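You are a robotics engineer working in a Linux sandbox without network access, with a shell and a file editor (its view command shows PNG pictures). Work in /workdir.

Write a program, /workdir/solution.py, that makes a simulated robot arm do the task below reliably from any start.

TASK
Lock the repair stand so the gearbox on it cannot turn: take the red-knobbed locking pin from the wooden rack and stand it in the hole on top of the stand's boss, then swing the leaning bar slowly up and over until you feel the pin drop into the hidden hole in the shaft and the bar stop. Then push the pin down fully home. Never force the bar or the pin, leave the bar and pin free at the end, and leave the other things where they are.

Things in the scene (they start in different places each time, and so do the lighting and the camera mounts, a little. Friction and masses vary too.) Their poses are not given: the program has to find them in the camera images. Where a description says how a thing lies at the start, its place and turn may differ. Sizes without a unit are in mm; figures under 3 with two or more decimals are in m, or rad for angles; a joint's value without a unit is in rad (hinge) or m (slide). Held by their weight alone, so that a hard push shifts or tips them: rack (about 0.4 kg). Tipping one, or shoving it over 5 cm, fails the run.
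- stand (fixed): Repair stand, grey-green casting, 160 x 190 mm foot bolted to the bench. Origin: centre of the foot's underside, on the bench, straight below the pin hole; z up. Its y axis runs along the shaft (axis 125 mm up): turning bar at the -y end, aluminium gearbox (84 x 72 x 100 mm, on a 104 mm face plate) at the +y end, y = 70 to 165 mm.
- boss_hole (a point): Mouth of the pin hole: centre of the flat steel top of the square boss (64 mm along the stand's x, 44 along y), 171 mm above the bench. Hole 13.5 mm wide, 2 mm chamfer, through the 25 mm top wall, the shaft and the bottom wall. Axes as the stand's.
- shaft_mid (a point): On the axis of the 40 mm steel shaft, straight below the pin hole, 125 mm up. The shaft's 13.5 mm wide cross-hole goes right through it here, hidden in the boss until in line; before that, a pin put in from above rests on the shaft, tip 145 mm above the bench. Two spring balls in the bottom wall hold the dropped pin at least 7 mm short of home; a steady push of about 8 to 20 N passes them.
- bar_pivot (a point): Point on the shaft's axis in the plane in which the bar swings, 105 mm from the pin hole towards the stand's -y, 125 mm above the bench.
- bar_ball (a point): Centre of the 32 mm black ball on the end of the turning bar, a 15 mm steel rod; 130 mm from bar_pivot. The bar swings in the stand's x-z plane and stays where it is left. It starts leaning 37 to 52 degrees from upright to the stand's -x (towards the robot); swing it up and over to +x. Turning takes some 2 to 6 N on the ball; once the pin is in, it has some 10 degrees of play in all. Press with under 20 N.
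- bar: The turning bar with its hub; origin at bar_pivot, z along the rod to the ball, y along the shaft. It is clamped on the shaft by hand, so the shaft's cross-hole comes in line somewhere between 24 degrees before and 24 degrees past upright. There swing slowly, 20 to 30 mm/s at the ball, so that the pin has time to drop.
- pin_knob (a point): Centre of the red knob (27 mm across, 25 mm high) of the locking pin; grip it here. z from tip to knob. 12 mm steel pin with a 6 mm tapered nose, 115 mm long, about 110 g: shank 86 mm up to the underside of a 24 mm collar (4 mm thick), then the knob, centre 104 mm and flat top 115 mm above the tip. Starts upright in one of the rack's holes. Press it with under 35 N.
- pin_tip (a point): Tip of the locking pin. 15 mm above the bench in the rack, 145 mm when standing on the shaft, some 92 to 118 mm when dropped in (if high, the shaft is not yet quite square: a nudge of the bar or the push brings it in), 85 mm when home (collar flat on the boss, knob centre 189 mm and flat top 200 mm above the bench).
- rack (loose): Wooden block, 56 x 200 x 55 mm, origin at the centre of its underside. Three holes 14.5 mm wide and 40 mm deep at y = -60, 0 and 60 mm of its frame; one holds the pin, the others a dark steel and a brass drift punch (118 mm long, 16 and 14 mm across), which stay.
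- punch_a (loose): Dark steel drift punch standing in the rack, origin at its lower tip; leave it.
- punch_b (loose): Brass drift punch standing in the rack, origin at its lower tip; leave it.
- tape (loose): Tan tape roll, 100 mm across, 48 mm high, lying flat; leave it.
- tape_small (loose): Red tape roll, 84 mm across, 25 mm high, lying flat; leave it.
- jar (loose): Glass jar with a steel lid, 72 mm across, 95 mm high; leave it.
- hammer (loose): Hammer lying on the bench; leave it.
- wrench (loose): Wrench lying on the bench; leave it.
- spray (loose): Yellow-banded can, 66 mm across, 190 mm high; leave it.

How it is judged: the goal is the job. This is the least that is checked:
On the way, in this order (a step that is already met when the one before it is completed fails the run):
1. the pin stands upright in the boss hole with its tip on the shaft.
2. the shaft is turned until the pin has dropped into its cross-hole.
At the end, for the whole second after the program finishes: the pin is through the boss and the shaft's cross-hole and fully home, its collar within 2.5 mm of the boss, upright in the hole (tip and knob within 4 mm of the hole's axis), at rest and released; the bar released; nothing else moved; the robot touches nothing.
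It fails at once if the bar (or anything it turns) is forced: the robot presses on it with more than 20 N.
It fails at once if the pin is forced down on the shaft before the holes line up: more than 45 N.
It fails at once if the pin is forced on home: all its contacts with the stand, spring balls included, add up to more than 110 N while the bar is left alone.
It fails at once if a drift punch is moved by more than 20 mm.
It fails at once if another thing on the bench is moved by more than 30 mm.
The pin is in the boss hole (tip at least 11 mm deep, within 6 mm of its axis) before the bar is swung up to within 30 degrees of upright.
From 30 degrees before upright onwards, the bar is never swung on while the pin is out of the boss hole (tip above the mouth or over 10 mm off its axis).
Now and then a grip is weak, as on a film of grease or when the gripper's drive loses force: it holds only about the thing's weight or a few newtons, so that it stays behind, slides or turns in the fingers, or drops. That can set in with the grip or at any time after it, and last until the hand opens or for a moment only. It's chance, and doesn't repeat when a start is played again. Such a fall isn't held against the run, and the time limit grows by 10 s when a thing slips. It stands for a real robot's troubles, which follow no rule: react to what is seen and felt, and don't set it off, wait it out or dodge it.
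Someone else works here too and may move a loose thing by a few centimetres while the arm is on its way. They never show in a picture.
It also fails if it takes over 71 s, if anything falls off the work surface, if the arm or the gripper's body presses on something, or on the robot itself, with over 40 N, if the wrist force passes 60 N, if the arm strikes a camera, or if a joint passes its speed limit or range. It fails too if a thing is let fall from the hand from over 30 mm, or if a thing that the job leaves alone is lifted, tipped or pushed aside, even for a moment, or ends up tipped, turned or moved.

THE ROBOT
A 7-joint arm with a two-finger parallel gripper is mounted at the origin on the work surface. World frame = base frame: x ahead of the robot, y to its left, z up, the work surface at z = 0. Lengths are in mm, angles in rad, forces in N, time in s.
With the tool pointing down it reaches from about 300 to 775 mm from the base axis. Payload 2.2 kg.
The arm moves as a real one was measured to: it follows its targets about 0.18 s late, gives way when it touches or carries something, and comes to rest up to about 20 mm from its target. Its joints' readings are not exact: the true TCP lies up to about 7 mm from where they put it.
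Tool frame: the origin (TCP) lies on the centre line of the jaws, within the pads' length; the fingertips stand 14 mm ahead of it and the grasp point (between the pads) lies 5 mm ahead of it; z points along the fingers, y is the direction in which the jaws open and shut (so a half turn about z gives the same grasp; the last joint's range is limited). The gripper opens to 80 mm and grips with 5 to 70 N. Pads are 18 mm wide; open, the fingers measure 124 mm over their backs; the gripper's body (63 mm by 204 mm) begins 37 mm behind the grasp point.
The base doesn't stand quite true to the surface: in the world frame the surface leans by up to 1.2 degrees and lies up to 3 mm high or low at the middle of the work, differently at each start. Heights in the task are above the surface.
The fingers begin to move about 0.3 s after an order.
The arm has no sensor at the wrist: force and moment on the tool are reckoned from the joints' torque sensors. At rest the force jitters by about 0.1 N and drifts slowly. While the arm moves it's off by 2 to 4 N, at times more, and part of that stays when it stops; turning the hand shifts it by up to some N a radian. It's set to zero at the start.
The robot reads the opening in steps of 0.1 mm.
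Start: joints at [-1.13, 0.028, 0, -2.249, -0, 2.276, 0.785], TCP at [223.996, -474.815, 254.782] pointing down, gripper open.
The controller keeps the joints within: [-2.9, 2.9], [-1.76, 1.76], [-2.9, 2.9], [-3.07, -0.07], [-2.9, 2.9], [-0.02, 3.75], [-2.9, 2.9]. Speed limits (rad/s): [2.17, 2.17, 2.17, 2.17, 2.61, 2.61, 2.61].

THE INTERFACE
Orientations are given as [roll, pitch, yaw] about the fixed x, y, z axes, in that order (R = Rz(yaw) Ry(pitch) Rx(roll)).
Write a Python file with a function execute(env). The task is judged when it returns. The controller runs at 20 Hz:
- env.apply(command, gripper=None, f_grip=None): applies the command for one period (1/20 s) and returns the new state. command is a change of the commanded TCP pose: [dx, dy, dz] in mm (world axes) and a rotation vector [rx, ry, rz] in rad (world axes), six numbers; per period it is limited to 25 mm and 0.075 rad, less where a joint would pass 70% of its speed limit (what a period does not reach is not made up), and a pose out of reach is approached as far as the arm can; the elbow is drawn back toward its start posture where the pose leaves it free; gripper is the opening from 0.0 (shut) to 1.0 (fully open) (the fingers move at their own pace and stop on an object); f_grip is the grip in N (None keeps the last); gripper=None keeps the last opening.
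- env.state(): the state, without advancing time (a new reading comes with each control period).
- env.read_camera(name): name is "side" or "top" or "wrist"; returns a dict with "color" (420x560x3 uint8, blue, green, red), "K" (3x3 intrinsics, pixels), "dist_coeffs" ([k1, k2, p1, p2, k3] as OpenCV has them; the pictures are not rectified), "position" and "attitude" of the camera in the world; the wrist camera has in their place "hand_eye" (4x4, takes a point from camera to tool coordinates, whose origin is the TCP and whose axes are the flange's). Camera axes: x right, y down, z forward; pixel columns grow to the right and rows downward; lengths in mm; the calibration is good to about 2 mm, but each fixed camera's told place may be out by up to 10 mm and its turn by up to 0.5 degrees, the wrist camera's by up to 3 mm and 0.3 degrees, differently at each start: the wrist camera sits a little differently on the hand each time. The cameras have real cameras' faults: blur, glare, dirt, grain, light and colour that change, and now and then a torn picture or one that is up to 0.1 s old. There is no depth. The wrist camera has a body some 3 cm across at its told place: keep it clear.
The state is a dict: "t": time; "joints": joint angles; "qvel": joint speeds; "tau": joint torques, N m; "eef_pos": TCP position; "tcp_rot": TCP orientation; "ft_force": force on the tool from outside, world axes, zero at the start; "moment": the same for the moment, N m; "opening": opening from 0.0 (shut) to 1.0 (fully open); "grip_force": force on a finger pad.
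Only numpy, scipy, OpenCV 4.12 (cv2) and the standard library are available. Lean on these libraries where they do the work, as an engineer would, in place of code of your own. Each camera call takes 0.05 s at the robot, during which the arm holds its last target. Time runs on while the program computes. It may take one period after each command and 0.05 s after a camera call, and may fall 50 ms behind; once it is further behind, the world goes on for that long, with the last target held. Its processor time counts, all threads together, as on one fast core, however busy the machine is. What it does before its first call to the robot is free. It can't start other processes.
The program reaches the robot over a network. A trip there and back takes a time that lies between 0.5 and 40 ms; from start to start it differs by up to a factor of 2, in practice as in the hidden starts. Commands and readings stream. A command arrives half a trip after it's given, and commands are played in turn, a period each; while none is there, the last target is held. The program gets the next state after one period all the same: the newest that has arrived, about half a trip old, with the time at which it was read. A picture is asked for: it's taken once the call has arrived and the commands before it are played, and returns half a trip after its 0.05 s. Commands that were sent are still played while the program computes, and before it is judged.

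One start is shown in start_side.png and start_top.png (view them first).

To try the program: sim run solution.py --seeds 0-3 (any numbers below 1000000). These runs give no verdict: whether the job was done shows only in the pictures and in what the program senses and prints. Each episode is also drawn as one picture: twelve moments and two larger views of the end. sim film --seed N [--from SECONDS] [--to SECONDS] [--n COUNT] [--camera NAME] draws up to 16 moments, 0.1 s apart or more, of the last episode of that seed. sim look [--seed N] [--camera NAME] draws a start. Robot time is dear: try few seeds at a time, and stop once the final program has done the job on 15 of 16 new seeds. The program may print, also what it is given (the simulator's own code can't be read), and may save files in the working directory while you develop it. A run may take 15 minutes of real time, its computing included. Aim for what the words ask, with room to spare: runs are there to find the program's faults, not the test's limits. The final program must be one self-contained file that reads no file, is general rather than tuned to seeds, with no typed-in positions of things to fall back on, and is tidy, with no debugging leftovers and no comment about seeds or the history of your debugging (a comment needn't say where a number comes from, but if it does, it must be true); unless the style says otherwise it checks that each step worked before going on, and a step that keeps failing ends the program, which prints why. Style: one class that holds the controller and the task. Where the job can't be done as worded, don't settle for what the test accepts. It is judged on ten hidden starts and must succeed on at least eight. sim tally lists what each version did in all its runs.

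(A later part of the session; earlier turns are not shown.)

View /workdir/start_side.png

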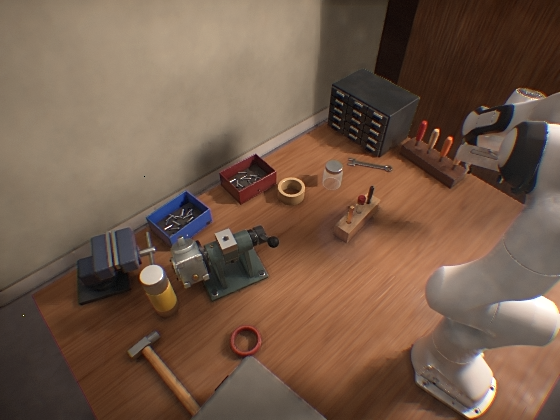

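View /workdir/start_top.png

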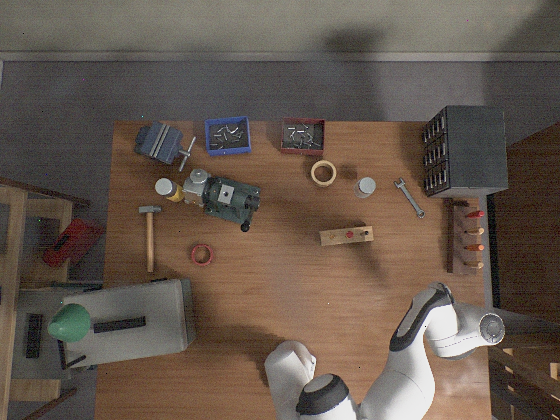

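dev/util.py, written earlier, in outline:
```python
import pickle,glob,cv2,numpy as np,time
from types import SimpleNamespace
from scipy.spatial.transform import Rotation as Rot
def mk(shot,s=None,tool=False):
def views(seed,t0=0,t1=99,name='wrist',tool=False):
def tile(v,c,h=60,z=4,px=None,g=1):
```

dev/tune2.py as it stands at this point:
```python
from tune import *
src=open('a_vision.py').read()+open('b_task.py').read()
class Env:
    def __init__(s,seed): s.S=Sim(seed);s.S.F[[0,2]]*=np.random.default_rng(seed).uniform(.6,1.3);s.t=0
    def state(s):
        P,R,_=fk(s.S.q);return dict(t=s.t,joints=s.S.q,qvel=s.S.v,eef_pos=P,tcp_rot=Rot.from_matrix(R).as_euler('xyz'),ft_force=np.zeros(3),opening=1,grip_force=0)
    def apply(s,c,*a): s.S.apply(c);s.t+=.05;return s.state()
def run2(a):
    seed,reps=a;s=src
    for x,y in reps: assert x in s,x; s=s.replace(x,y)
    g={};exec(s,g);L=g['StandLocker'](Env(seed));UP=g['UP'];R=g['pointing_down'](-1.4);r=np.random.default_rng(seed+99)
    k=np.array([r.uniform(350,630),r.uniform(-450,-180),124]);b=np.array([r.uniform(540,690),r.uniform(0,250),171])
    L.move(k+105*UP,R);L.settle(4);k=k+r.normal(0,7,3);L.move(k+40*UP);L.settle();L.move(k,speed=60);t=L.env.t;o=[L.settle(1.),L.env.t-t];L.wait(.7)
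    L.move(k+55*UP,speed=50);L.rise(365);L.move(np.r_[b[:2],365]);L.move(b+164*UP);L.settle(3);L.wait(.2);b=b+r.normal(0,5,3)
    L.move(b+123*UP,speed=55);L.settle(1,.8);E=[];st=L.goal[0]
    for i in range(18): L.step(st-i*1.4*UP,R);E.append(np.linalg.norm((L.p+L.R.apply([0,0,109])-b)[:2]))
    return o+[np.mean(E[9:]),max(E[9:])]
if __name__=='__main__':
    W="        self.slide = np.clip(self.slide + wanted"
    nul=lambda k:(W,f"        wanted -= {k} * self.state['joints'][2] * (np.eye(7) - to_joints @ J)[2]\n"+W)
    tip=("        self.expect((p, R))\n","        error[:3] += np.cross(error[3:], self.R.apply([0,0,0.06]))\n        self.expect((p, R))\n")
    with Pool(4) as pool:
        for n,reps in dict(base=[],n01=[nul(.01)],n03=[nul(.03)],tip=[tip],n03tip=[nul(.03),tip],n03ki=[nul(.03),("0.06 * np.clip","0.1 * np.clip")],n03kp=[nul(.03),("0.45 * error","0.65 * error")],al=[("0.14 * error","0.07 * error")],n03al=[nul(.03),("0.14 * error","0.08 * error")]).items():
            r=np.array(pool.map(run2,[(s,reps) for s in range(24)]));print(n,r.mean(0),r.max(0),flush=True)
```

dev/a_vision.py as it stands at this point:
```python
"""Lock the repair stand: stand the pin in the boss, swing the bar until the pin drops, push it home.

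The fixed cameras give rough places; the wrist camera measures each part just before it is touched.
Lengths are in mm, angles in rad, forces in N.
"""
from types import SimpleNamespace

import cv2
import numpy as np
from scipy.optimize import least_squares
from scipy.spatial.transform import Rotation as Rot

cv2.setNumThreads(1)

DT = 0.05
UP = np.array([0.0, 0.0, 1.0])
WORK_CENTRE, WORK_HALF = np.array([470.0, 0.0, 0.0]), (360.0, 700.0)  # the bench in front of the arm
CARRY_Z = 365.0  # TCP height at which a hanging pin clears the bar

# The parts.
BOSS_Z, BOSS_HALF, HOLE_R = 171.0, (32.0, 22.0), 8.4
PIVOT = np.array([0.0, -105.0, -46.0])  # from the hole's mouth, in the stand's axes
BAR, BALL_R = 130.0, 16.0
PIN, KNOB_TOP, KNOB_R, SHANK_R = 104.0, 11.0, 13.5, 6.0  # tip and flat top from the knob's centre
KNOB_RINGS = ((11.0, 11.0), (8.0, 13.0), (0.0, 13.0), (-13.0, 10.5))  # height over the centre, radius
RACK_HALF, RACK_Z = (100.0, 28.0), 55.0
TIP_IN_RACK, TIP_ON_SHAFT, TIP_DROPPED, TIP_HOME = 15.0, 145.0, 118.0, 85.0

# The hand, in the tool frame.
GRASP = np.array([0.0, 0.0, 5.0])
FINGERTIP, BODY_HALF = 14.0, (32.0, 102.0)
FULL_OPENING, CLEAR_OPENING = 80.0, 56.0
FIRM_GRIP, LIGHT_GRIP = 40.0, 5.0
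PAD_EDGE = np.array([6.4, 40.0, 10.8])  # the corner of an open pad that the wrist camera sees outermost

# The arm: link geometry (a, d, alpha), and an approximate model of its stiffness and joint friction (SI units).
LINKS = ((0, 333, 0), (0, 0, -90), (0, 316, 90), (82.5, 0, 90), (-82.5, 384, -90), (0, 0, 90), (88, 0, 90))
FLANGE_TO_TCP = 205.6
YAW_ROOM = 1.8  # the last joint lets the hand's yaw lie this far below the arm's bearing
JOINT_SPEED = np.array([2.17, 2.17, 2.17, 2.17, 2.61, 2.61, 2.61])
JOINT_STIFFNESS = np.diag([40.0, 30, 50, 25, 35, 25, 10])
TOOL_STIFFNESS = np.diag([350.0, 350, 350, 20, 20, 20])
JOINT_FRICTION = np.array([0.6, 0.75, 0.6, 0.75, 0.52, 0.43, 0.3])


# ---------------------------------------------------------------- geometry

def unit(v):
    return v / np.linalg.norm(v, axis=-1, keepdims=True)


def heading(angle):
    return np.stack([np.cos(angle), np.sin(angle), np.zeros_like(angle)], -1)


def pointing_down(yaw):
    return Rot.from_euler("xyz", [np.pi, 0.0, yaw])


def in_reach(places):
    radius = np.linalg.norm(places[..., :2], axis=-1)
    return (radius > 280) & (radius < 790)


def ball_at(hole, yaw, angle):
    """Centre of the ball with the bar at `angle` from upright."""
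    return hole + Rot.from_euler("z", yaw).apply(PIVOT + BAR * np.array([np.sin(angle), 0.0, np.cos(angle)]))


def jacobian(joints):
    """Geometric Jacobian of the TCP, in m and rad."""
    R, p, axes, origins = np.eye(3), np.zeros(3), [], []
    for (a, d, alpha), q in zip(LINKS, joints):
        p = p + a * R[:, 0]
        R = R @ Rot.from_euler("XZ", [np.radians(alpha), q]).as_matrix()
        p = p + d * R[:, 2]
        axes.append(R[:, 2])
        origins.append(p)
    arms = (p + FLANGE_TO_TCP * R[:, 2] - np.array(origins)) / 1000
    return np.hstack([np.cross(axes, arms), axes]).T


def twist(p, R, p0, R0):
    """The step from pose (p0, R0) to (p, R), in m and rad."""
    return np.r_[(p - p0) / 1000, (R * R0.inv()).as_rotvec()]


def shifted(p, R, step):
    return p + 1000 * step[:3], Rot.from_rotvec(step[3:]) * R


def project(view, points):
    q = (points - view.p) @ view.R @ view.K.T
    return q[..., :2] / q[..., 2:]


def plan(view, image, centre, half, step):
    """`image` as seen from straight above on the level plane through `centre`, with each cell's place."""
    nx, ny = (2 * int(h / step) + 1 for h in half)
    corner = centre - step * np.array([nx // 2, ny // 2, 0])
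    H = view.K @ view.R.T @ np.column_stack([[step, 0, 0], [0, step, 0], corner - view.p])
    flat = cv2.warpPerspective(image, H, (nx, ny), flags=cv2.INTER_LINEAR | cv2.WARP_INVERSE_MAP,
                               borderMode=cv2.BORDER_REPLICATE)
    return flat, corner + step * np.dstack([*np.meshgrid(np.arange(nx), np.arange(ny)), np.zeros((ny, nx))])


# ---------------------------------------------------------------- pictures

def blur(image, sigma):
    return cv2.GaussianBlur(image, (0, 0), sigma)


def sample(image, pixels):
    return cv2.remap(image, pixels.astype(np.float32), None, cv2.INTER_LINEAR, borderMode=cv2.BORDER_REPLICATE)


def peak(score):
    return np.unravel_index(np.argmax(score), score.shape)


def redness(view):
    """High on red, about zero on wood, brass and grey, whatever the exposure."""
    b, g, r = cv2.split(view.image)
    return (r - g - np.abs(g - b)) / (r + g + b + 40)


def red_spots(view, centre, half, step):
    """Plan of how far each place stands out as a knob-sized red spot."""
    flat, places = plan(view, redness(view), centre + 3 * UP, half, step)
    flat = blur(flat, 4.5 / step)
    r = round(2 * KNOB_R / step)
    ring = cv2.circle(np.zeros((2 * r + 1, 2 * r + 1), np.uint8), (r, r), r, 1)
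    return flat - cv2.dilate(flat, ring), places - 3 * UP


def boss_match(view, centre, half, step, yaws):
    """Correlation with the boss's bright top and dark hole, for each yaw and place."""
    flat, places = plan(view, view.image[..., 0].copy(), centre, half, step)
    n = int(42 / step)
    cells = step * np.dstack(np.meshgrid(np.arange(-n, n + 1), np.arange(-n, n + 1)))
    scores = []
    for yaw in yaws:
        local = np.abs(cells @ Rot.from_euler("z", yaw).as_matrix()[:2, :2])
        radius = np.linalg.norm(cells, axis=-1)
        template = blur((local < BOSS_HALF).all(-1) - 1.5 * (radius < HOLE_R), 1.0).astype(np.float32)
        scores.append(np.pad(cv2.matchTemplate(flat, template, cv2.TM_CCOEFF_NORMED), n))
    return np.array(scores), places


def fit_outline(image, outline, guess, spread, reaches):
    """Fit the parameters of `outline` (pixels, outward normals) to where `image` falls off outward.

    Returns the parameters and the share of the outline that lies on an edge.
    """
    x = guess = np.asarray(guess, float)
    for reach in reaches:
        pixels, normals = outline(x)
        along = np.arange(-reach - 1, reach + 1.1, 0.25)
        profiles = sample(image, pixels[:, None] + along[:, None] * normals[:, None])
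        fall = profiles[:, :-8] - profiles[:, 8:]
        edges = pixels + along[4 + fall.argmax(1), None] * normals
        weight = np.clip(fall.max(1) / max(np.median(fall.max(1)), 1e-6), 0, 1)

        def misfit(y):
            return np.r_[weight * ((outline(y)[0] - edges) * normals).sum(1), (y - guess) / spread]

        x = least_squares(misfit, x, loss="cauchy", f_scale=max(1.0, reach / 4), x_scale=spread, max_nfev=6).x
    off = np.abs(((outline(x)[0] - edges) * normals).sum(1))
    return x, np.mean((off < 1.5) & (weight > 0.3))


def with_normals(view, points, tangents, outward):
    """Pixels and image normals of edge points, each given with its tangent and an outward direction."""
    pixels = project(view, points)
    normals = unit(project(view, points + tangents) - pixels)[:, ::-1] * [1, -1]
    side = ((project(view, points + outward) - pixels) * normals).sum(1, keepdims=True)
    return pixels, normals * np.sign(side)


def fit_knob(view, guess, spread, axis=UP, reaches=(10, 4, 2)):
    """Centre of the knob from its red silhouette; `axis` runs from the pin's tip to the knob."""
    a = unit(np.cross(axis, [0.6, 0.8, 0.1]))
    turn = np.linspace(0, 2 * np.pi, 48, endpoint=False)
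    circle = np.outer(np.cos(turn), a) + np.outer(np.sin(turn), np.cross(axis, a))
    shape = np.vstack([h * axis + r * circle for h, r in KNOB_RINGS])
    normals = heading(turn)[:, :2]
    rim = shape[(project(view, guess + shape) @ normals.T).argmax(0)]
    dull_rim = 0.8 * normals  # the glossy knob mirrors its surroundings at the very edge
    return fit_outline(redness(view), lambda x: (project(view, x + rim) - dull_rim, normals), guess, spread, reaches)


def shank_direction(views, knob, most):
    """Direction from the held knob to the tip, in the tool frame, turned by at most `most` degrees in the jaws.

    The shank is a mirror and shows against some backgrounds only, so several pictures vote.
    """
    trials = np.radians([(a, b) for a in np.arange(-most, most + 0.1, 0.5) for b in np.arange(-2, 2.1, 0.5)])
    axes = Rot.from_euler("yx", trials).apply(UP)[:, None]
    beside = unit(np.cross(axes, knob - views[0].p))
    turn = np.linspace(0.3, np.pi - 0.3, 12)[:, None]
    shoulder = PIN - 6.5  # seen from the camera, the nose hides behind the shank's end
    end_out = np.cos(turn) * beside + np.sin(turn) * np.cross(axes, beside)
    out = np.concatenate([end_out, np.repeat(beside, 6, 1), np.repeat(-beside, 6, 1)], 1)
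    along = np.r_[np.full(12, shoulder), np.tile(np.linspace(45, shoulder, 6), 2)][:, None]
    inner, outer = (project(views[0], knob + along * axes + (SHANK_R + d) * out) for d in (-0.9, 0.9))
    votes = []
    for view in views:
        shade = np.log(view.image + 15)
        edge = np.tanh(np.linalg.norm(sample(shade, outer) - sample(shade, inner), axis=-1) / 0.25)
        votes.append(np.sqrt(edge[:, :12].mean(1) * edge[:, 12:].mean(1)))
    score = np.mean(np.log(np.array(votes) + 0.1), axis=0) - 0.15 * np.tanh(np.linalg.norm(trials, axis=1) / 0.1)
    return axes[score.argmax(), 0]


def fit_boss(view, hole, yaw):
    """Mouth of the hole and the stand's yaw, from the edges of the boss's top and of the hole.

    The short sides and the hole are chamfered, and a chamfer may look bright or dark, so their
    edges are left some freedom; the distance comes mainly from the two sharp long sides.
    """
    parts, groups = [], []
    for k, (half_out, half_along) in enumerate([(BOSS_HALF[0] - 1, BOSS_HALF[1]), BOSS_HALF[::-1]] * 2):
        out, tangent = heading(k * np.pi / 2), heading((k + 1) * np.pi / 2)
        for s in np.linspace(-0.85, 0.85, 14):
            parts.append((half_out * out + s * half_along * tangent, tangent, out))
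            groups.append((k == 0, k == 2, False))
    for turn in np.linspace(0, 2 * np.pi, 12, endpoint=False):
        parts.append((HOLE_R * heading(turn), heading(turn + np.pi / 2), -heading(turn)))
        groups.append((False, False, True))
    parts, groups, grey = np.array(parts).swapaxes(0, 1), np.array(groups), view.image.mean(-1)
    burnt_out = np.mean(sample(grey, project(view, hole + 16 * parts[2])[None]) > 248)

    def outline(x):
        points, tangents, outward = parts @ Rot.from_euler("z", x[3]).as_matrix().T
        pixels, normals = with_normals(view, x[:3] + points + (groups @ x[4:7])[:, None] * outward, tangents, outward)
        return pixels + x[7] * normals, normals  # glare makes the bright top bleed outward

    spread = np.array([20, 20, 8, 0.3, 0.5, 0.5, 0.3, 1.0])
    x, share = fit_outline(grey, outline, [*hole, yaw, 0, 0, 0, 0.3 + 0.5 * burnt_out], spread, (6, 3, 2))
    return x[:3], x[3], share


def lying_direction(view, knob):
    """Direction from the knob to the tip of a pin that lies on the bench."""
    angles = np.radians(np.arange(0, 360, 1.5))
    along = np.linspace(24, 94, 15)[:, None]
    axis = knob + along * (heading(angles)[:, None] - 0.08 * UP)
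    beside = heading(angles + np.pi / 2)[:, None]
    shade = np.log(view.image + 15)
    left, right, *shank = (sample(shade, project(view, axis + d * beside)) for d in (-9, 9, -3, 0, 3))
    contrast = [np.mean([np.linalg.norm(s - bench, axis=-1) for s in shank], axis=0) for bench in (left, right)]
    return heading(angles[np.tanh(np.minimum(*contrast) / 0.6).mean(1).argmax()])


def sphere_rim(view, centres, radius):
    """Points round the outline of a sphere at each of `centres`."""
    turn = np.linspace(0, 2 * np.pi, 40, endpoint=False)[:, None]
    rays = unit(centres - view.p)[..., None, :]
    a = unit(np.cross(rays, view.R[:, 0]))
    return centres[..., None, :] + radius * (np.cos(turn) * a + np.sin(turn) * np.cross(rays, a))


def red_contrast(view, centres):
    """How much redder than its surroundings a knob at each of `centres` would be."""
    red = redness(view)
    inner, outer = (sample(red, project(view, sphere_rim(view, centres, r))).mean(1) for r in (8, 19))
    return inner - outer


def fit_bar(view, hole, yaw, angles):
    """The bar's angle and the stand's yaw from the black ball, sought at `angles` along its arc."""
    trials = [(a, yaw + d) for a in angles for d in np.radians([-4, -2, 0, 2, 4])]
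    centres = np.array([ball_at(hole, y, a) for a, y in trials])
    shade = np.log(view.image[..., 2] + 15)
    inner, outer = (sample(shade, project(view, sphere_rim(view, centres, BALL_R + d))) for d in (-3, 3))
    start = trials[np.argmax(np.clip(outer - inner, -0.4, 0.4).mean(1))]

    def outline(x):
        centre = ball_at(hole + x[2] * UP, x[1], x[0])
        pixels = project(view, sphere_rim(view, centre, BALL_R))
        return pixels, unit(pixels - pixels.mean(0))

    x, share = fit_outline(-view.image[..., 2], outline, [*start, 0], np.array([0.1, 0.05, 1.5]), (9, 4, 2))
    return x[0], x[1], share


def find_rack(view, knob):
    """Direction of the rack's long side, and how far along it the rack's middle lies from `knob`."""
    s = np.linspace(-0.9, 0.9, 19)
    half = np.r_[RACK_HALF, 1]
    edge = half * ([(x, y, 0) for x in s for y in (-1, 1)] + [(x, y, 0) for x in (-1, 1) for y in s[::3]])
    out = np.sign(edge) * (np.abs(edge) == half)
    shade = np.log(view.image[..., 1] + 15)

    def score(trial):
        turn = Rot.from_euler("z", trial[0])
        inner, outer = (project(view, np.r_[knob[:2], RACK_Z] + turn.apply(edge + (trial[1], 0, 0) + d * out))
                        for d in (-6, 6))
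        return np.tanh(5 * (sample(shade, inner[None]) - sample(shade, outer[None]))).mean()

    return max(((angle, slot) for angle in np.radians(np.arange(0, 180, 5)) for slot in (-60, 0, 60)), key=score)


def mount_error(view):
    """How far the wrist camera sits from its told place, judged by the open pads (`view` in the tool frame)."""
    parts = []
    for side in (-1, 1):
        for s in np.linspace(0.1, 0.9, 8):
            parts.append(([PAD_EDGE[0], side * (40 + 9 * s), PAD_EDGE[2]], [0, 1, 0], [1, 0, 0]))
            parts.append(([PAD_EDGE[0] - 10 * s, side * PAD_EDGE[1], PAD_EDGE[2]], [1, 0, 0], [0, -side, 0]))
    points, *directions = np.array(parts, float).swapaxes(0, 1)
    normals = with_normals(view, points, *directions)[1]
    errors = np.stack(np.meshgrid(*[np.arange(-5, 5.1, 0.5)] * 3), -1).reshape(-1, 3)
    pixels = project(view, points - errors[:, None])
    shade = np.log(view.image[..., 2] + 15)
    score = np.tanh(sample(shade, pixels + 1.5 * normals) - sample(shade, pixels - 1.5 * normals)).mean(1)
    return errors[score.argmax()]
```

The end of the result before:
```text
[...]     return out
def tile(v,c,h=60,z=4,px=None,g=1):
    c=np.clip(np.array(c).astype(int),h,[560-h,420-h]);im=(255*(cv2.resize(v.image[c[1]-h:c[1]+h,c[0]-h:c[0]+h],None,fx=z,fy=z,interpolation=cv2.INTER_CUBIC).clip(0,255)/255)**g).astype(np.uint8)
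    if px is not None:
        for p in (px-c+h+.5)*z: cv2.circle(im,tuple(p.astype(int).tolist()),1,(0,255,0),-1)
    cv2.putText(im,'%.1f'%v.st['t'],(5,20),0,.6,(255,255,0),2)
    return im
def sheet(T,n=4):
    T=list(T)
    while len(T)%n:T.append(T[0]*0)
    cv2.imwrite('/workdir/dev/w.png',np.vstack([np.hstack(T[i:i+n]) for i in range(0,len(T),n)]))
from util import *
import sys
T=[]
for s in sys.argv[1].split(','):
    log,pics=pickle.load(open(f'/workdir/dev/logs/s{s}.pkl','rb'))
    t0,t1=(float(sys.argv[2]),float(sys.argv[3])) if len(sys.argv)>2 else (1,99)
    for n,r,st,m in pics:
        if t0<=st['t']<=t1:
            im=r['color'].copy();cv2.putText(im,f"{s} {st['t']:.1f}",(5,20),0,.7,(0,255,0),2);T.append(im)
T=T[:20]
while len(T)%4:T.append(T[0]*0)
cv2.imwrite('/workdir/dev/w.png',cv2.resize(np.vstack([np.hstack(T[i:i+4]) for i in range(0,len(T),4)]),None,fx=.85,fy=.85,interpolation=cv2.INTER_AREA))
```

```bash
cd /workdir/dev; grep "^seed\|in boss" out/all.txt | tail -150 | cut -c1-110; sim tally | tail -20
```

```bash
cd /workdir/dev; cat out/last.txt | cut -c1-140; ls logs
```

```text
     19.0 s  in boss [ 0.9  0.5 74.2] 139.0 0.83 0.37
     19.0 s  in boss [ 0.8  0.6 74.3] 139.0 0.81 0.33
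     30.0 s  in boss [-0.  -1.7 29. ] 89.0 0.90 0.27
     30.0 s  in boss [-0.3 -2.1 29.5] 89.0 0.85 0.26
seed 7: ran (70.19 s, 0.17 s of it while the program computed)
     19.6 s  in boss [-5.8 -2.2 77. ] 141.0 0.81 0.38
     19.7 s  in boss [-5.9 -2.3 77. ] 141.0 0.83 0.35
     32.7 s  in boss [-6.4  1.7 73.2] 143.0 0.46 0.10
     32.7 s  in boss [-6.2  2.1 72.2] 143.0 0.48 0.10
     45.2 s  in boss [ 1.6 -5.8 80.3] 141.0 0.83 0.53
     45.2 s  in boss [ 1.9 -6.3 81. ] 143.0 0.79 0.49
     57.0 s  in boss [ 1.5 -7.7 84.2] 143.0 0.81 0.50
     57.0 s  in boss [ 1.6 -7.5 83.9] 143.0 0.75 0.50
     68.8 s  in boss [ 1.6 -7.4 82.5] 141.0 0.81 0.51
     68.8 s  in boss [ 2.  -7.2 82.4] 143.0 0.67 0.49
seed 2 drawn, picture: /workdir/pics/film_37_2.png
seed 3 drawn, picture: /workdir/pics/film_37_3.png
seed 4 drawn, picture: /workdir/pics/film_37_4.png
seed 5 drawn, picture: /workdir/pics/film_37_5.png
seed 6 drawn, picture: /workdir/pics/film_37_6.png
seed 7 drawn, picture: /workdir/pics/film_37_7.png
seed 7: ran (41.59 s, 0.1 s of it while the program computed)
     19.7 s  in boss [-5.7 -1.7 77.4] 143.0 0.69 0.36
     19.8 s  in boss [-5.7 -1.9 77.5] 143.0 0.94 0.36
     33.9 s  in boss [-1.4 -6.4 22.4] 95.0 0.79 0.51
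     34.0 s  in boss [-1.3 -6.1 23. ] 95.0 0.77 0.50
seed 8: ran (38.85 s, 0.16 s of it while the program computed)
     19.1 s  in boss [ 0.9 -1.1 77.7] 141.0 0.83 0.45
     19.2 s  in boss [ 0.8 -0.8 77.4] 143.0 0.83 0.46
     31.8 s  in boss [ 1.3 -7.  21.7] 95.0 0.75 0.50
     31.8 s  in boss [ 1.3 -7.  21.6] 97.0 0.77 0.50
seed 9: ran (42.82 s, 0.09 s of it while the program computed)
     20.2 s  in boss [ 1.8  4.  75. ] 143.0 1.00 0.44
     20.2 s  in boss [ 1.8  3.9 75. ] 143.0 0.98 0.43
     35.5 s  in boss [-0.4 -4.9 21.7] 93.0 0.88 0.33
     35.5 s  in boss [-0.6 -6.  19.9] 93.0 0.79 0.33
seed 10: ran (37.19 s, 0.11 s of it while the program computed)
     18.9 s  in boss [ 0.3 -1.3 85. ] 149.0 0.88 0.45
     19.0 s  in boss [ 0.3 -1.2 85.1] 149.0 0.88 0.45
     30.3 s  in boss [-3.4 -8.9 30. ] 107.0 0.79 0.50
     30.3 s  in boss [ -5.2 -11.4  25.1] 107.0 0.81 0.50
seed 11: ran (35.84 s, 0.15 s of it while the program computed)
     20.3 s  in boss [-5.2 -0.8 87.8] 153.0 0.90 0.31
     20.4 s  in boss [-5.5 -1.8 88.7] 153.0 0.98 0.30
     34.3 s  in boss [ -5.4 -12.4  27.3] 115.0 0.75 0.42
     34.3 s  in boss [ -7.2 -15.4  21.7] 115.0 0.81 0.44
     34.4 s  in boss [ -6.5 -13.8  24.5] 115.0 0.81 0.45
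     34.4 s  in boss [ -5.9 -12.9  26.2] 115.0 0.90 0.44
     34.5 s  in boss [ -7.1 -14.7  23. ] 113.0 0.83 0.46
seed 12: ran (40.01 s, 0.12 s of it while the program computed)
     21.4 s  in boss [-1.9  6.8 75. ] 149.0 0.92 0.67
     21.5 s  in boss [-2.1  6.4 75.5] 147.0 0.92 0.59
     32.8 s  in boss [-5.8 -9.6 17.2] 101.0 0.77 0.50
     32.8 s  in boss [ -6.1 -10.1  16.6] 101.0 0.71 0.51
seed 13: ran (50.79 s, 0.12 s of it while the program computed)
     18.9 s  in boss [-6.1  0.2 87.1] 151.0 0.79 0.30
     19.0 s  in boss [-6.1  0.4 86.6] 151.0 0.79 0.34
     33.1 s  in boss [ -2.7 -10.6  29. ] 111.0 0.69 0.43
     33.1 s  in boss [ -2.9 -10.9  28.4] 111.0 0.73 0.43
seed 14: ran (40.16 s, 0.1 s of it while the program computed)
     19.2 s  in boss [-0.6  4.3 74.3] 145.0 0.92 0.57
     19.3 s  in boss [-0.7  5.1 73.8] 145.0 0.92 0.58
     32.9 s  in boss [ 0.2 -5.9 23.3] 97.0 0.62 0.36
     33.0 s  in boss [ 0.3 -3.3 26.5] 97.0 0.65 0.35
seed 7 drawn, picture: /workdir/pics/film_45_7.png
seed 8 drawn, picture: /workdir/pics/film_45_8.png
seed 9 drawn, picture: /workdir/pics/film_45_9.png
seed 10 drawn, picture: /workdir/pics/film_45_10.png
seed 11 drawn, picture: /workdir/pics/film_45_11.png
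seed 12 drawn, picture: /workdir/pics/film_45_12.png
seed 13 drawn, picture: /workdir/pics/film_45_13.png
seed 14 drawn, picture: /workdir/pics/film_45_14.png
seed 11: ran (41.58 s, 0.14 s of it while the program computed)
     20.0 s  in boss [-5.8 -0.6 82.7] 149.0 0.98 0.27
     20.1 s  in boss [-6.3  1.3 80.3] 149.0 0.94 0.28
     34.8 s  in boss [-4.4 -9.2 20.2] 101.0 0.85 0.46
     34.9 s  in boss [-3.  -7.2 24.4] 101.0 0.77 0.45
seed 12: ran (37.32 s, 0.09 s of it while the program computed)
     18.9 s  in boss [-3.6  4.9 77.7] 149.0 1.00 0.54
     18.9 s  in boss [-3.6  5.1 77.6] 149.0 0.98 0.54
     30.2 s  in boss [ -6.  -11.3  18.5] 105.0 0.73 0.52
     30.3 s  in boss [-4.8 -9.  22.5] 103.0 0.90 0.54
seed 13: ran (40.1 s, 0.08 s of it while the program computed)
     18.6 s  in boss [-5.8  2.9 76.2] 147.0 0.85 0.34
     18.6 s  in boss [-5.7  2.4 76.5] 147.0 0.85 0.34
     33.0 s  in boss [-2.7 -7.8 20.1] 97.0 0.79 0.43
     33.1 s  in boss [-2.6 -7.7 20.3] 97.0 0.75 0.42
seed 14: ran (39.29 s, 0.08 s of it while the program computed)
     18.5 s  in boss [-6.   3.  75.3] 147.0 0.83 0.42
     18.6 s  in boss [-6.2  2.7 75.8] 149.0 0.88 0.45
     32.3 s  in boss [ 0.8 -7.2 24.9] 101.0 0.81 0.35
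     32.3 s  in boss [ 0.6 -6.3 26.2] 101.0 0.71 0.33
seed 15: ran (39.98 s, 0.14 s of it while the program computed)
     21.4 s  in boss [ 1.1  2.6 76.9] 145.0 0.90 0.58
     21.4 s  in boss [ 1.2  2.8 76.5] 145.0 0.94 0.58
     32.7 s  in boss [-1.6 -4.1 30.5] 101.0 0.60 0.19
     32.8 s  in boss [-1.1 -3.2 31.8] 101.0 0.75 0.20
seed 16: ran (38.53 s, 0.17 s of it while the program computed)
     20.2 s  in boss [-6.1  5.1 74.9] 145.0 1.00 0.34
     20.3 s  in boss [-6.4  4.4 75.7] 145.0 1.00 0.33
     31.2 s  in boss [-0.6 -5.2 30. ] 107.0 0.67 0.37
     31.3 s  in boss [ 0.2 -3.3 32.1] 105.0 0.83 0.30
seed 17: ran (46.59 s, 0.11 s of it while the program computed)
     27.2 s  in boss [ 1.5  0.6 77.8] 143.0 0.83 0.56
     27.2 s  in boss [ 1.1  0.3 77.9] 143.0 0.88 0.59
     39.3 s  in boss [-0.6 -5.5 26.2] 97.0 0.88 0.56
     39.3 s  in boss [-0.7 -5.9 25.3] 97.0 0.88 0.53
seed 18: ran (40.22 s, 0.11 s of it while the program computed)
     19.4 s  in boss [-6.7  0.4 80.4] 145.0 0.85 0.28
     19.5 s  in boss [-6.8  0.5 80.3] 145.0 0.83 0.28
     32.9 s  in boss [-4.  -7.  23.4] 101.0 0.79 0.43
     33.0 s  in boss [-4.2 -7.3 22.6] 101.0 0.75 0.46
seed 11 drawn, picture: /workdir/pics/film_53_11.png
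seed 12 drawn, picture: /workdir/pics/film_53_12.png
seed 13 drawn, picture: /workdir/pics/film_53_13.png
seed 14 drawn, picture: /workdir/pics/film_53_14.png
seed 15 drawn, picture: /workdir/pics/film_53_15.png
seed 16 drawn, picture: /workdir/pics/film_53_16.png
seed 17 drawn, picture: /workdir/pics/film_53_17.png
seed 18 drawn, picture: /workdir/pics/film_53_18.png
seed 20: ran (29.67 s, 0.2 s of it while the program computed)
seed 21: ran (69.38 s, 0.23 s of it while the program computed)
     46.5 s  in boss [-0.5 -1.1 81.6] 145.0 0.75 0.68
     46.6 s  in boss [-0.4 -1.2 81.7] 145.0 0.79 0.66
     61.9 s  in boss [ 0.1 -1.9 31.5] 101.0 0.88 0.57
     61.9 s  in boss [-0.1 -2.5 30.3] 101.0 0.79 0.57
seed 22: ran (52.75 s, 0.21 s of it while the program computed)
seed 23: ran (22.65 s, 0.16 s of it while the program computed)
     14.4 s  in boss [ 2.1  9.5 -1.4] 81.0 0.52 0.02
     14.5 s  in boss [1.6 7.3 2.2] 81.0 0.50 0.02
     14.6 s  in boss [ 2.   9.1 -1.2] 81.0 0.50 0.02
     14.6 s  in boss [1.5 6.6 3.7] 79.0 0.50 0.02
     14.7 s  in boss [1.8 8.2 0.7] 83.0 0.48 0.02
seed 24: ran (19.29 s, 0.08 s of it while the program computed)
     13.1 s  in boss [ 0.5  1.7 12.3] 87.0 0.46 0.02
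     13.1 s  in boss [ 0.3  2.3 11.1] 87.0 0.46 0.02
     13.2 s  in boss [ 0.5  2.4 10.7] 87.0 0.48 0.02
     13.2 s  in boss [ 0.4  3.  10. ] 87.0 0.48 0.02
     13.3 s  in boss [ 0.4  2.1 11.3] 87.0 0.48 0.02
seed 25: ran (33.47 s, 0.1 s of it while the program computed)
     13.8 s  in boss [ 3.1 12.2 -5.6] 81.0 0.44 0.05
     13.9 s  in boss [ 3.3 11.8 -5. ] 81.0 0.56 0.05
     29.5 s  in boss [ -3.9 -11.2   0.9] 99.0 0.50 0.03
     29.5 s  in boss [-4.1 -4.7 15.3] 85.0 0.48 0.04
seed 20 drawn, picture: /workdir/pics/film_59_20.png
seed 21 drawn, picture: /workdir/pics/film_59_21.png
seed 22 drawn, picture: /workdir/pics/film_59_22.png
seed 23 drawn, picture: /workdir/pics/film_59_23.png
seed 24 drawn, picture: /workdir/pics/film_59_24.png
seed 25 drawn, picture: /workdir/pics/film_59_25.png
version 1, dev/probe0.py: 2 runs, on seeds 0-1; peak wrist force 0 N, highest fall 0 mm, largest shift of a thing to be left alone 0 mm
version 2, dev/probe0.py: 18 runs, on seeds 2-19; peak wrist force 0 N, highest fall 0 mm, largest shift of a thing to be left alone 0 mm
version 3, dev/probe1.py: 2 runs, on seeds 0-1; peak wrist force 1 N, highest fall 0 mm, largest shift of a thing to be left alone 0 mm
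version 4, dev/run.py: 2 runs, on seeds 0-1; peak wrist force 28 N, highest fall 68 mm, largest shift of a thing to be left alone 0 mm
version 5, dev/run.py: 4 runs, on seeds 1-4; peak wrist force 26 N, highest fall 5 mm, largest shift of a thing to be left alone 0 mm
version 6, dev/run.py: 3 runs, on seeds 5-7; peak wrist force 60 N, highest fall 291 mm, largest shift of a thing to be left alone 1 mm
version 7, dev/run.py: 6 runs, on seeds 2-7; peak wrist force 29 N, highest fall 7 mm, largest shift of a thing to be left alone 0 mm
version 8, dev/run.py: 8 runs, on seeds 7-14; peak wrist force 29 N, highest fall 6 mm, largest shift of a thing to be left alone 0 mm
version 9, dev/run.py: 8 runs, on seeds 11-18; peak wrist force 28 N, highest fall 6 mm, largest shift of a thing to be left alone 0 mm
version 10, dev/run.py: 6 runs, on seeds 20-25; peak wrist force 28 N, highest fall 193 mm, largest shift of a thing to be left alone 0 mm
The program as it stands hasn't run.
```

```text
seed 20: ran (29.67 s, 0.2 s of it while the program computed)
  peaks (forces smoothed over 0.04 s; joint_speed as a share of its limit): {'wrist_N': 10.03, 'joint_speed': 0.41}
  printed:
      0.5 s  boss near [656.  18.], pin near [ 401. -183.]
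      3.0 s  knob [ 406.8 -179.2  128.6] 0.39 0.90
      3.1 s  knob [ 406.7 -179.3  128.7] 0.39 0.88
      5.0 s  knob [ 407.9 -176.7  125.1] 0.48 0.96
      5.0 s  knob [ 408.  -176.7  125. ] 0.49 0.92
      7.0 s  held [-2.7  0.2  5.6] 0.90 0.55
      7.1 s  held [-2.7  0.2  5.6] 0.88 0.55
      9.6 s  FORCED DROP [ 410.  -178.3  286.6]
     10.6 s  the pin slipped out of the hand
     15.1 s  the pin lies at [ 504. -206.]
     17.5 s  knob [ 503.5 -196.3   28.4] 0.23 0.54
     17.6 s  knob [ 493.8 -201.9    7.7] 0.23 0.65
     17.6 s  knob [ 492.4 -200.9    5.3] 0.23 0.58
     23.4 s  the pin slipped out of the hand
     28.3 s  the pin lies at [ 454. -239.]
    stopped: the pin fell where the hand has no room to pick it up
    LOG 22333590
seed 21: ran (69.38 s, 0.23 s of it while the program computed)
  peaks (forces smoothed over 0.04 s; joint_speed as a share of its limit): {'wrist_N': 27.47, 'joint_speed': 0.51}
  printed:
      0.5 s  boss near [560. 252.], pin near [ 506. -429.]
      2.8 s  knob [ 499.8 -442.7  131.3] 0.35 1.00
      2.9 s  knob [ 500.  -442.7  130.7] 0.35 0.96
      4.7 s  knob [ 500.4 -441.9  132.6] 0.38 0.77
      4.8 s  knob [ 499.9 -442.6  133.7] 0.39 0.67
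      6.7 s  held [-1.3  0.6  6.8] 0.94 0.56
      6.7 s  held [-1.4  0.6  7. ] 0.90 0.56
      7.6 s  the grip is weak
     10.3 s  knob [ 500.8 -443.3  133.3] 0.40 0.85
     10.4 s  knob [ 500.7 -442.7  133.1] 0.39 0.75
     12.3 s  held [-1.7  0.8  6.2] 0.90 0.56
     12.4 s  held [-1.8  1.   6.3] 0.94 0.56
     16.2 s  FORCED DROP [ 513.3 -363.2  366.5]
     17.3 s  the pin slipped out of the hand
     22.4 s  the pin lies at [ 550. -129.]
     25.9 s  knob [ 544.  -133.    33.4] 0.51 0.58
     25.9 s  knob [ 544.6 -132.    31.4] 0.50 0.62
     37.8 s  boss [557.9 238.4 174.8] -14.2 0.88 0.97
     37.9 s  boss [558.  238.3 175.4] -14.2 0.89 0.96
     38.0 s  held [-4.3 -1.2  0.9] 0.58 0.46
     38.0 s  held [-6.2 -0.9  0.4] 0.56 0.38
     38.0 s  tip [-36.    1.1 102.7] from 5
     40.7 s  met True depth 3.1 at [561.  230.8 280.7]
     40.8 s  held [-6.6 -0.8  1.2] 0.62 0.50
     40.8 s  held [-6.4 -0.7  0.9] 0.65 0.50
     40.8 s  the tip missed the hole
     43.4 s  met False depth 29.9 at [559.7 236.  253.8]
     43.4 s  held [-2.  -0.9 -2. ] 0.54 0.56
     43.5 s  held [-2.  -0.6 -1.3] 0.48 0.60
     46.5 s  in boss [-0.5 -1.1 81.6] 145.0 0.75 0.68
     46.6 s  in boss [-0.4 -1.2 81.7] 145.0 0.79 0.66
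     46.6 s  the pin stands in the boss, tip about 147 mm above the bench
     46.6 s  bar [-48.4 -14.8] 0.80
     46.7 s  bar [-48.1 -14.8] 0.82
     59.5 s  stop at 31.0 load 3.6 lag 3.3 [6.4 2.8] max [6.2 4.5]
     61.9 s  in boss [ 0.1 -1.9 31.5] 101.0 0.88 0.57
     61.9 s  in boss [-0.1 -2.5 30.3] 101.0 0.79 0.57
     61.9 s  the pin dropped with the bar at 28 degrees
     66.4 s  pressed 24.4 travel 10.9 [557.5 237.8 217.5] height 84.3
     68.0 s  the pin is home
    LOG 22340417
seed 22: ran (52.75 s, 0.21 s of it while the program computed)
  peaks (forces smoothed over 0.04 s; joint_speed as a share of its limit): {'wrist_N': 4.77, 'joint_speed': 0.46}
  printed:
      0.5 s  boss near [641. 135.], pin near [ 575. -435.]
      3.1 s  knob [ 580.  -431.4  122.9] 0.38 1.00
      3.1 s  knob [ 580.  -431.2  122.5] 0.38 0.96
      4.7 s  knob [ 580.5 -429.7  123.7] 0.32 0.71
      4.8 s  knob [ 580.7 -429.5  123.5] 0.32 0.71
      6.3 s  held [-2.4 -0.9  6.3] 0.90 0.46
      6.4 s  held [-3.1 -1.   7. ] 0.88 0.45
     10.1 s  FORCED DROP [ 598.  -339.5  366.8]
     11.2 s  the pin slipped out of the hand
     16.8 s  the pin lies at [632. -92.]
     20.2 s  knob [647.2 -69.8 -11.2] 0.41 0.56
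     20.3 s  knob [632.5 -99.4  32.3] 0.43 0.65
     20.3 s  knob [638.1 -87.7  15. ] 0.42 0.60
     20.4 s  knob [635.1 -94.9  26. ] 0.42 0.48
     20.4 s  knob [ 633.1 -100.    32.8] 0.42 0.60
     25.8 s  the pin slipped out of the hand
     32.3 s  the pin lies at [632. -92.]
     35.7 s  knob [647.  -69.5 -11.1] 0.43 0.60
     35.7 s  knob [638.8 -87.3  15.4] 0.42 0.56
     35.8 s  knob [633.6 -99.6  32.4] 0.42 0.56
     35.9 s  knob [633.5 -99.9  32.9] 0.42 0.56
     41.2 s  the pin slipped out of the hand
     47.7 s  the pin lies at [641. -95.]
     51.2 s  knob [655.7 -48.3 -51.3] 0.41 0.42
     51.2 s  knob [650.3 -88.   13.7] 0.40 0.54
     51.3 s  knob [657.  -76.1  -4.5] 0.40 0.79
     51.3 s  knob [656.6 -71.9 -11.4] 0.40 0.25
     51.4 s  knob [653.3 -83.    5.4] 0.40 0.56
    stopped: the pin keeps getting lost
    LOG 22336984
seed 23: ran (22.65 s, 0.16 s of it while the program computed)
  peaks (forces smoothed over 0.04 s; joint_speed as a share of its limit): {'wrist_N': 2.4, 'joint_speed': 0.53}
  printed:
      0.6 s  boss near [671. 204.], pin near [ 443. -282.]
      3.2 s  knob [ 449.8 -275.6  124.7] 0.22 0.85
      3.2 s  knob [ 449.9 -275.5  124.7] 0.24 0.90
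      5.1 s  knob [ 450.2 -274.9  126.6] 0.27 0.90
      5.1 s  knob [ 450.1 -274.9  126.6] 0.28 0.96
      7.0 s  held [-3.   0.4  7. ] 0.90 0.39
      7.1 s  held [-2.7  0.5  6.7] 0.85 0.39
     11.2 s  FORCED DROP [ 516.1 -109.6  365. ]
     12.3 s  the pin slipped out of the hand
     14.3 s  boss [674.6 210.1 174.5] -12.8 0.72 0.85
     14.4 s  boss [674.6 210.2 174.3] -13.0 0.72 0.85
     14.4 s  in boss [ 2.1  9.5 -1.4] 81.0 0.52 0.02
     14.5 s  in boss [1.6 7.3 2.2] 81.0 0.50 0.02
     14.6 s  in boss [ 2.   9.1 -1.2] 81.0 0.50 0.02
     14.6 s  in boss [1.5 6.6 3.7] 79.0 0.50 0.02
     14.7 s  in boss [1.8 8.2 0.7] 83.0 0.48 0.02
     21.4 s  the pin lies at [658. 122.]
    stopped: the pin fell where the hand has no room to pick it up
    LOG 22332227
seed 24: ran (19.29 s, 0.08 s of it while the program computed)
  peaks (forces smoothed over 0.04 s; joint_speed as a share of its limit): {'wrist_N': 2.16, 'joint_speed': 0.42}
  printed:
      0.5 s  boss near [521.  48.], pin near [ 434. -300.]
      2.4 s  knob [ 443.  -318.4  110.7] 0.25 0.83
      2.5 s  knob [ 442.8 -318.6  111.5] 0.26 0.85
      4.4 s  knob [ 442.  -318.7  115.6] 0.31 0.79
      4.5 s  knob [ 441.9 -318.7  115.7] 0.31 0.81
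      6.3 s  held [-3.7  0.   6.5] 0.88 0.39
      6.4 s  held [-3.9 -0.1  6.7] 0.73 0.39
      9.8 s  FORCED DROP [ 453.4 -287.1  362.4]
     10.8 s  the pin slipped out of the hand
     13.0 s  boss [531.5  34.7 173.6] 1.1 0.68 0.81
     13.0 s  boss [531.6  34.7 173.7] 1.1 0.68 0.81
     13.1 s  in boss [ 0.5  1.7 12.3] 87.0 0.46 0.02
     13.1 s  in boss [ 0.3  2.3 11.1] 87.0 0.46 0.02
     13.2 s  in boss [ 0.5  2.4 10.7] 87.0 0.48 0.02
     13.2 s  in boss [ 0.4  3.  10. ] 87.0 0.48 0.02
     13.3 s  in boss [ 0.4  2.1 11.3] 87.0 0.48 0.02
     18.0 s  the pin lies at [491. -41.]
    stopped: the pin fell where the hand has no room to pick it up
    LOG 22335975
seed 25: ran (33.47 s, 0.1 s of it while the program computed)
  peaks (forces smoothed over 0.04 s; joint_speed as a share of its limit): {'wrist_N': 3.67, 'joint_speed': 0.51}
  printed:
      0.5 s  boss near [596. 123.], pin near [ 407. -213.]
      2.9 s  knob [ 417.  -215.7  125.5] 0.35 0.81
      3.0 s  knob [ 417.  -215.7  125.5] 0.37 0.79
      4.8 s  knob [ 417.4 -213.8  125.6] 0.41 0.81
      4.8 s  knob [ 417.5 -213.9  125.7] 0.40 0.71
      6.7 s  held [-3.6  0.6  6. ] 0.77 0.59
      6.8 s  held [-3.7  0.6  6.2] 0.77 0.59
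     10.8 s  FORCED DROP [509.6 -33.9 365.1]
     11.8 s  the pin slipped out of the hand
     13.7 s  boss [612.1 120.8 170.9] -4.3 0.89 0.96
     13.8 s  boss [612.1 120.9 170.3] -4.2 0.89 0.96
     13.8 s  in boss [ 3.1 12.2 -5.6] 81.0 0.44 0.05
     13.9 s  in boss [ 3.3 11.8 -5. ] 81.0 0.56 0.05
     13.9 s  the pin stands in the boss, tip about 71 mm above the bench
     13.9 s  bar [-37.6  -4.9] 0.78
     14.0 s  bar [-37.5  -4.9] 0.80
     26.6 s  stop at 34.5 load 1.0 lag 0.0 [ 2.2 -0.2] max [2.9 5.2]
     29.5 s  in boss [ -3.9 -11.2   0.9] 99.0 0.50 0.03
     29.5 s  in boss [-4.1 -4.7 15.3] 85.0 0.48 0.04
     29.5 s  the pin dropped with the bar at 34 degrees
    stopped: the knob is not under the fingers
    LOG 22339265
seed 20 drawn, picture: /workdir/pics/film_59_20.png
seed 21 drawn, picture: /workdir/pics/film_59_21.png
seed 22 drawn, picture: /workdir/pics/film_59_22.png
seed 23 drawn, picture: /workdir/pics/film_59_23.png
seed 24 drawn, picture: /workdir/pics/film_59_24.png
seed 25 drawn, picture: /workdir/pics/film_59_25.png
6 run
s0.pkl
s1.pkl
s10.pkl
s11.pkl
s12.pkl
s13.pkl
s14.pkl
s15.pkl
s16.pkl
s17.pkl
s18.pkl
s2.pkl
s20.pkl
s21.pkl
s22.pkl
s23.pkl
s24.pkl
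s25.pkl
s3.pkl
s4.pkl
s5.pkl
s6.pkl
s7.pkl
s8.pkl
s9.pkl
```

```bash
cd /workdir/dev; cat > t20.py <<'E'
from util import *
from a_vision import *
T=[]
for s,t0,t1,g in [(20,17,17.7,(504,-206)),(21,25.5,26,(550,-129)),(22,20,20.5,(632,-92)),(22,51,51.5,(641,-95))]:
    for v in views(s,t0,t1)[:2]:
        g3=np.r_[g,13.5]
        sp,pl=red_spots(v,g3,(30,30),2.0);k0=pl[peak(sp)]
        d=lying_direction(v,k0)
        k,sh=fit_knob(v,k0,np.array([20,20,.2]),unit(0.08*UP-d))
        flat,pl=plan(v,redness(v),k0,(26,26),1.0);m=flat>0.5*np.percentile(flat,95);c=pl[m].mean(0)
        print(s,k0,k,sh,c,d,v.p)
        T.append(tile(v,project(v,k0),80,2,project(v,np.array([k0,k,c]))))
sheet(T)
E
python3 t20.py
```

View /workdir/dev/w.png

```text
20 [ 490.  -196.    13.5] [ 495.46 -191.62   13.51] 0.5416666666666666 [ 490.83 -193.74   13.5 ] [ 0.99 -0.16  0.  ] [ 572.46 -244.87  157.01]
20 [ 500.  -198.    13.5] [ 497.43 -201.42   13.5 ] 0.5833333333333334 [ 492.79 -195.18   13.5 ] [ 0.99 -0.16  0.  ] [ 572.44 -244.9   157.  ]
21 [ 546.  -121.    13.5] [ 549.31 -119.07   13.5 ] 0.4166666666666667 [ 550.51 -119.44   13.5 ] [-0.26 -0.97  0.  ] [ 511.62 -193.64  156.59]
21 [ 546.  -119.    13.5] [ 549.27 -118.82   13.5 ] 0.6666666666666666 [ 550.62 -119.16   13.5 ] [-0.26 -0.97  0.  ] [ 511.62 -193.64  156.59]
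22 [632.  -86.   13.5] [638.54 -86.35  13.51] 0.3958333333333333 [635.57 -84.67  13.5 ] [-0.26 -0.97  0.  ] [ 604.89 -164.52  158.94]
22 [632.  -86.   13.5] [638.26 -86.5   13.51] 0.4375 [634.73 -84.18  13.5 ] [-0.28 -0.96  0.  ] [ 604.79 -164.56  158.63]
22 [643.  -85.   13.5] [648.92 -89.13  13.5 ] 0.3333333333333333 [646.17 -85.6   13.5 ] [-0.33 -0.94  0.  ] [ 610.52 -166.16  158.55]
22 [643.  -87.   13.5] [648.22 -89.14  13.54] 0.4583333333333333 [645.99 -85.79  13.5 ] [-0.33 -0.94  0.  ] [ 610.54 -166.1   158.55]
```

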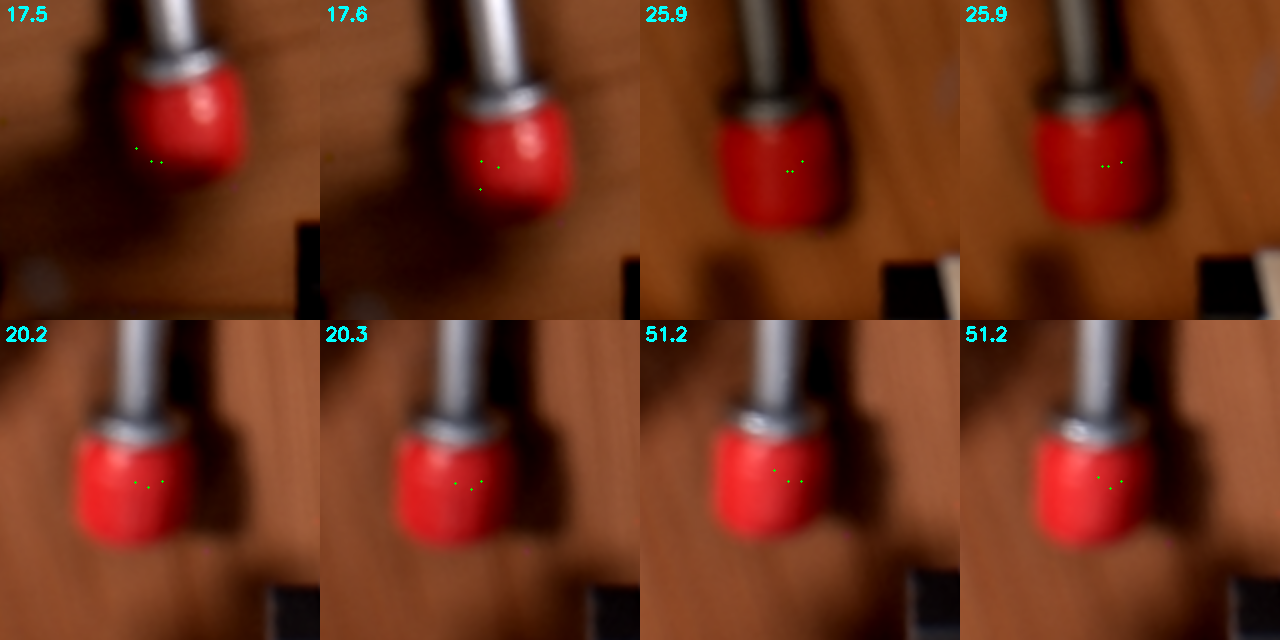

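```bash
cd /workdir/dev; python3 - <<'E'
s=open('a_vision.py').read()
s=s.replace('''def lying_direction(view, knob):
    """Direction from the knob to the tip of a pin that lies on the bench."""
''','''def lying_pin(view, guess, half):
    """The knob's centre and the direction of the tip, for a pin that lies on the bench near `guess`."""
    spots, places = red_spots(view, guess, (half, half), 2.0)
    # Weighted by brightness, as the knob's shadow on the wood is reddish too.
    red, places = plan(view, redness(view) * view.image[..., 2], places[peak(spots)], (26, 26), 1.0)
    knob = places[red >= np.percentile(red, 76)].mean(0)
''')
s=s.replace("    return heading(angles[np.tanh(np.minimum(*contrast) / 0.6).mean(1).argmax()])","    return knob, heading(angles[np.tanh(np.minimum(*contrast) / 0.6).mean(1).argmax()])")
open('a_vision.py','w').write(s)
E
cat > t20.py <<'E'
from util import *
from a_vision import *
T=[]
for s,t0,t1,g in [(20,17,17.7,(504,-206)),(21,25.5,26,(550,-129)),(22,20,20.5,(632,-92)),(22,51,51.5,(641,-95)),(20,14.8,15.3,(504,-206)),(21,22,22.6,(550,-129)),(22,16.5,17,(632,-92)),(23,21,22,(658,122))]:
    for v in views(s,t0,t1)[:2 if t0 in (17,25.5,20,51) else 1]:
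        k,d=lying_pin(v,np.r_[g,13.5],30)
        print(s,k,d,v.p)
        T.append(tile(v,project(v,k),80,2,project(v,np.array([k+i*d for i in (0,20,30,40,50,60)]))))
sheet(T)
E
python3 t20.py
```

View /workdir/dev/w.png

```text
20 [ 497.37 -206.39   13.5 ] [ 0.98 -0.18  0.  ] [ 572.46 -244.87  157.01]
20 [ 497.37 -206.42   13.5 ] [ 0.98 -0.18  0.  ] [ 572.44 -244.9   157.  ]
21 [ 553.64 -119.09   13.5 ] [-0.26 -0.97  0.  ] [ 511.62 -193.64  156.59]
21 [ 553.48 -119.26   13.5 ] [-0.33 -0.94  0.  ] [ 511.62 -193.64  156.59]
22 [640.58 -83.22  13.5 ] [-0.36 -0.93  0.  ] [ 604.89 -164.52  158.94]
22 [640.53 -83.24  13.5 ] [-0.36 -0.93  0.  ] [ 604.79 -164.56  158.63]
22 [652.07 -85.02  13.5 ] [-0.28 -0.96  0.  ] [ 610.52 -166.16  158.55]
22 [652.06 -84.96  13.5 ] [-0.28 -0.96  0.  ] [ 610.54 -166.1   158.55]
20 [ 500.2  -211.36   13.5 ] [ 0.98 -0.18  0.  ] [ 545.96 -279.82  367.57]
21 [ 545.77 -132.59   13.5 ] [-0.26 -0.97  0.  ] [ 610.15 -170.76  367.08]
22 [636.91 -94.05  13.5 ] [-0.23 -0.97  0.  ] [ 693.97 -141.09  367.59]
23 [658.66 117.75  13.5 ] [-0.95  0.31  0.  ] [719.09  99.12 366.49]
```

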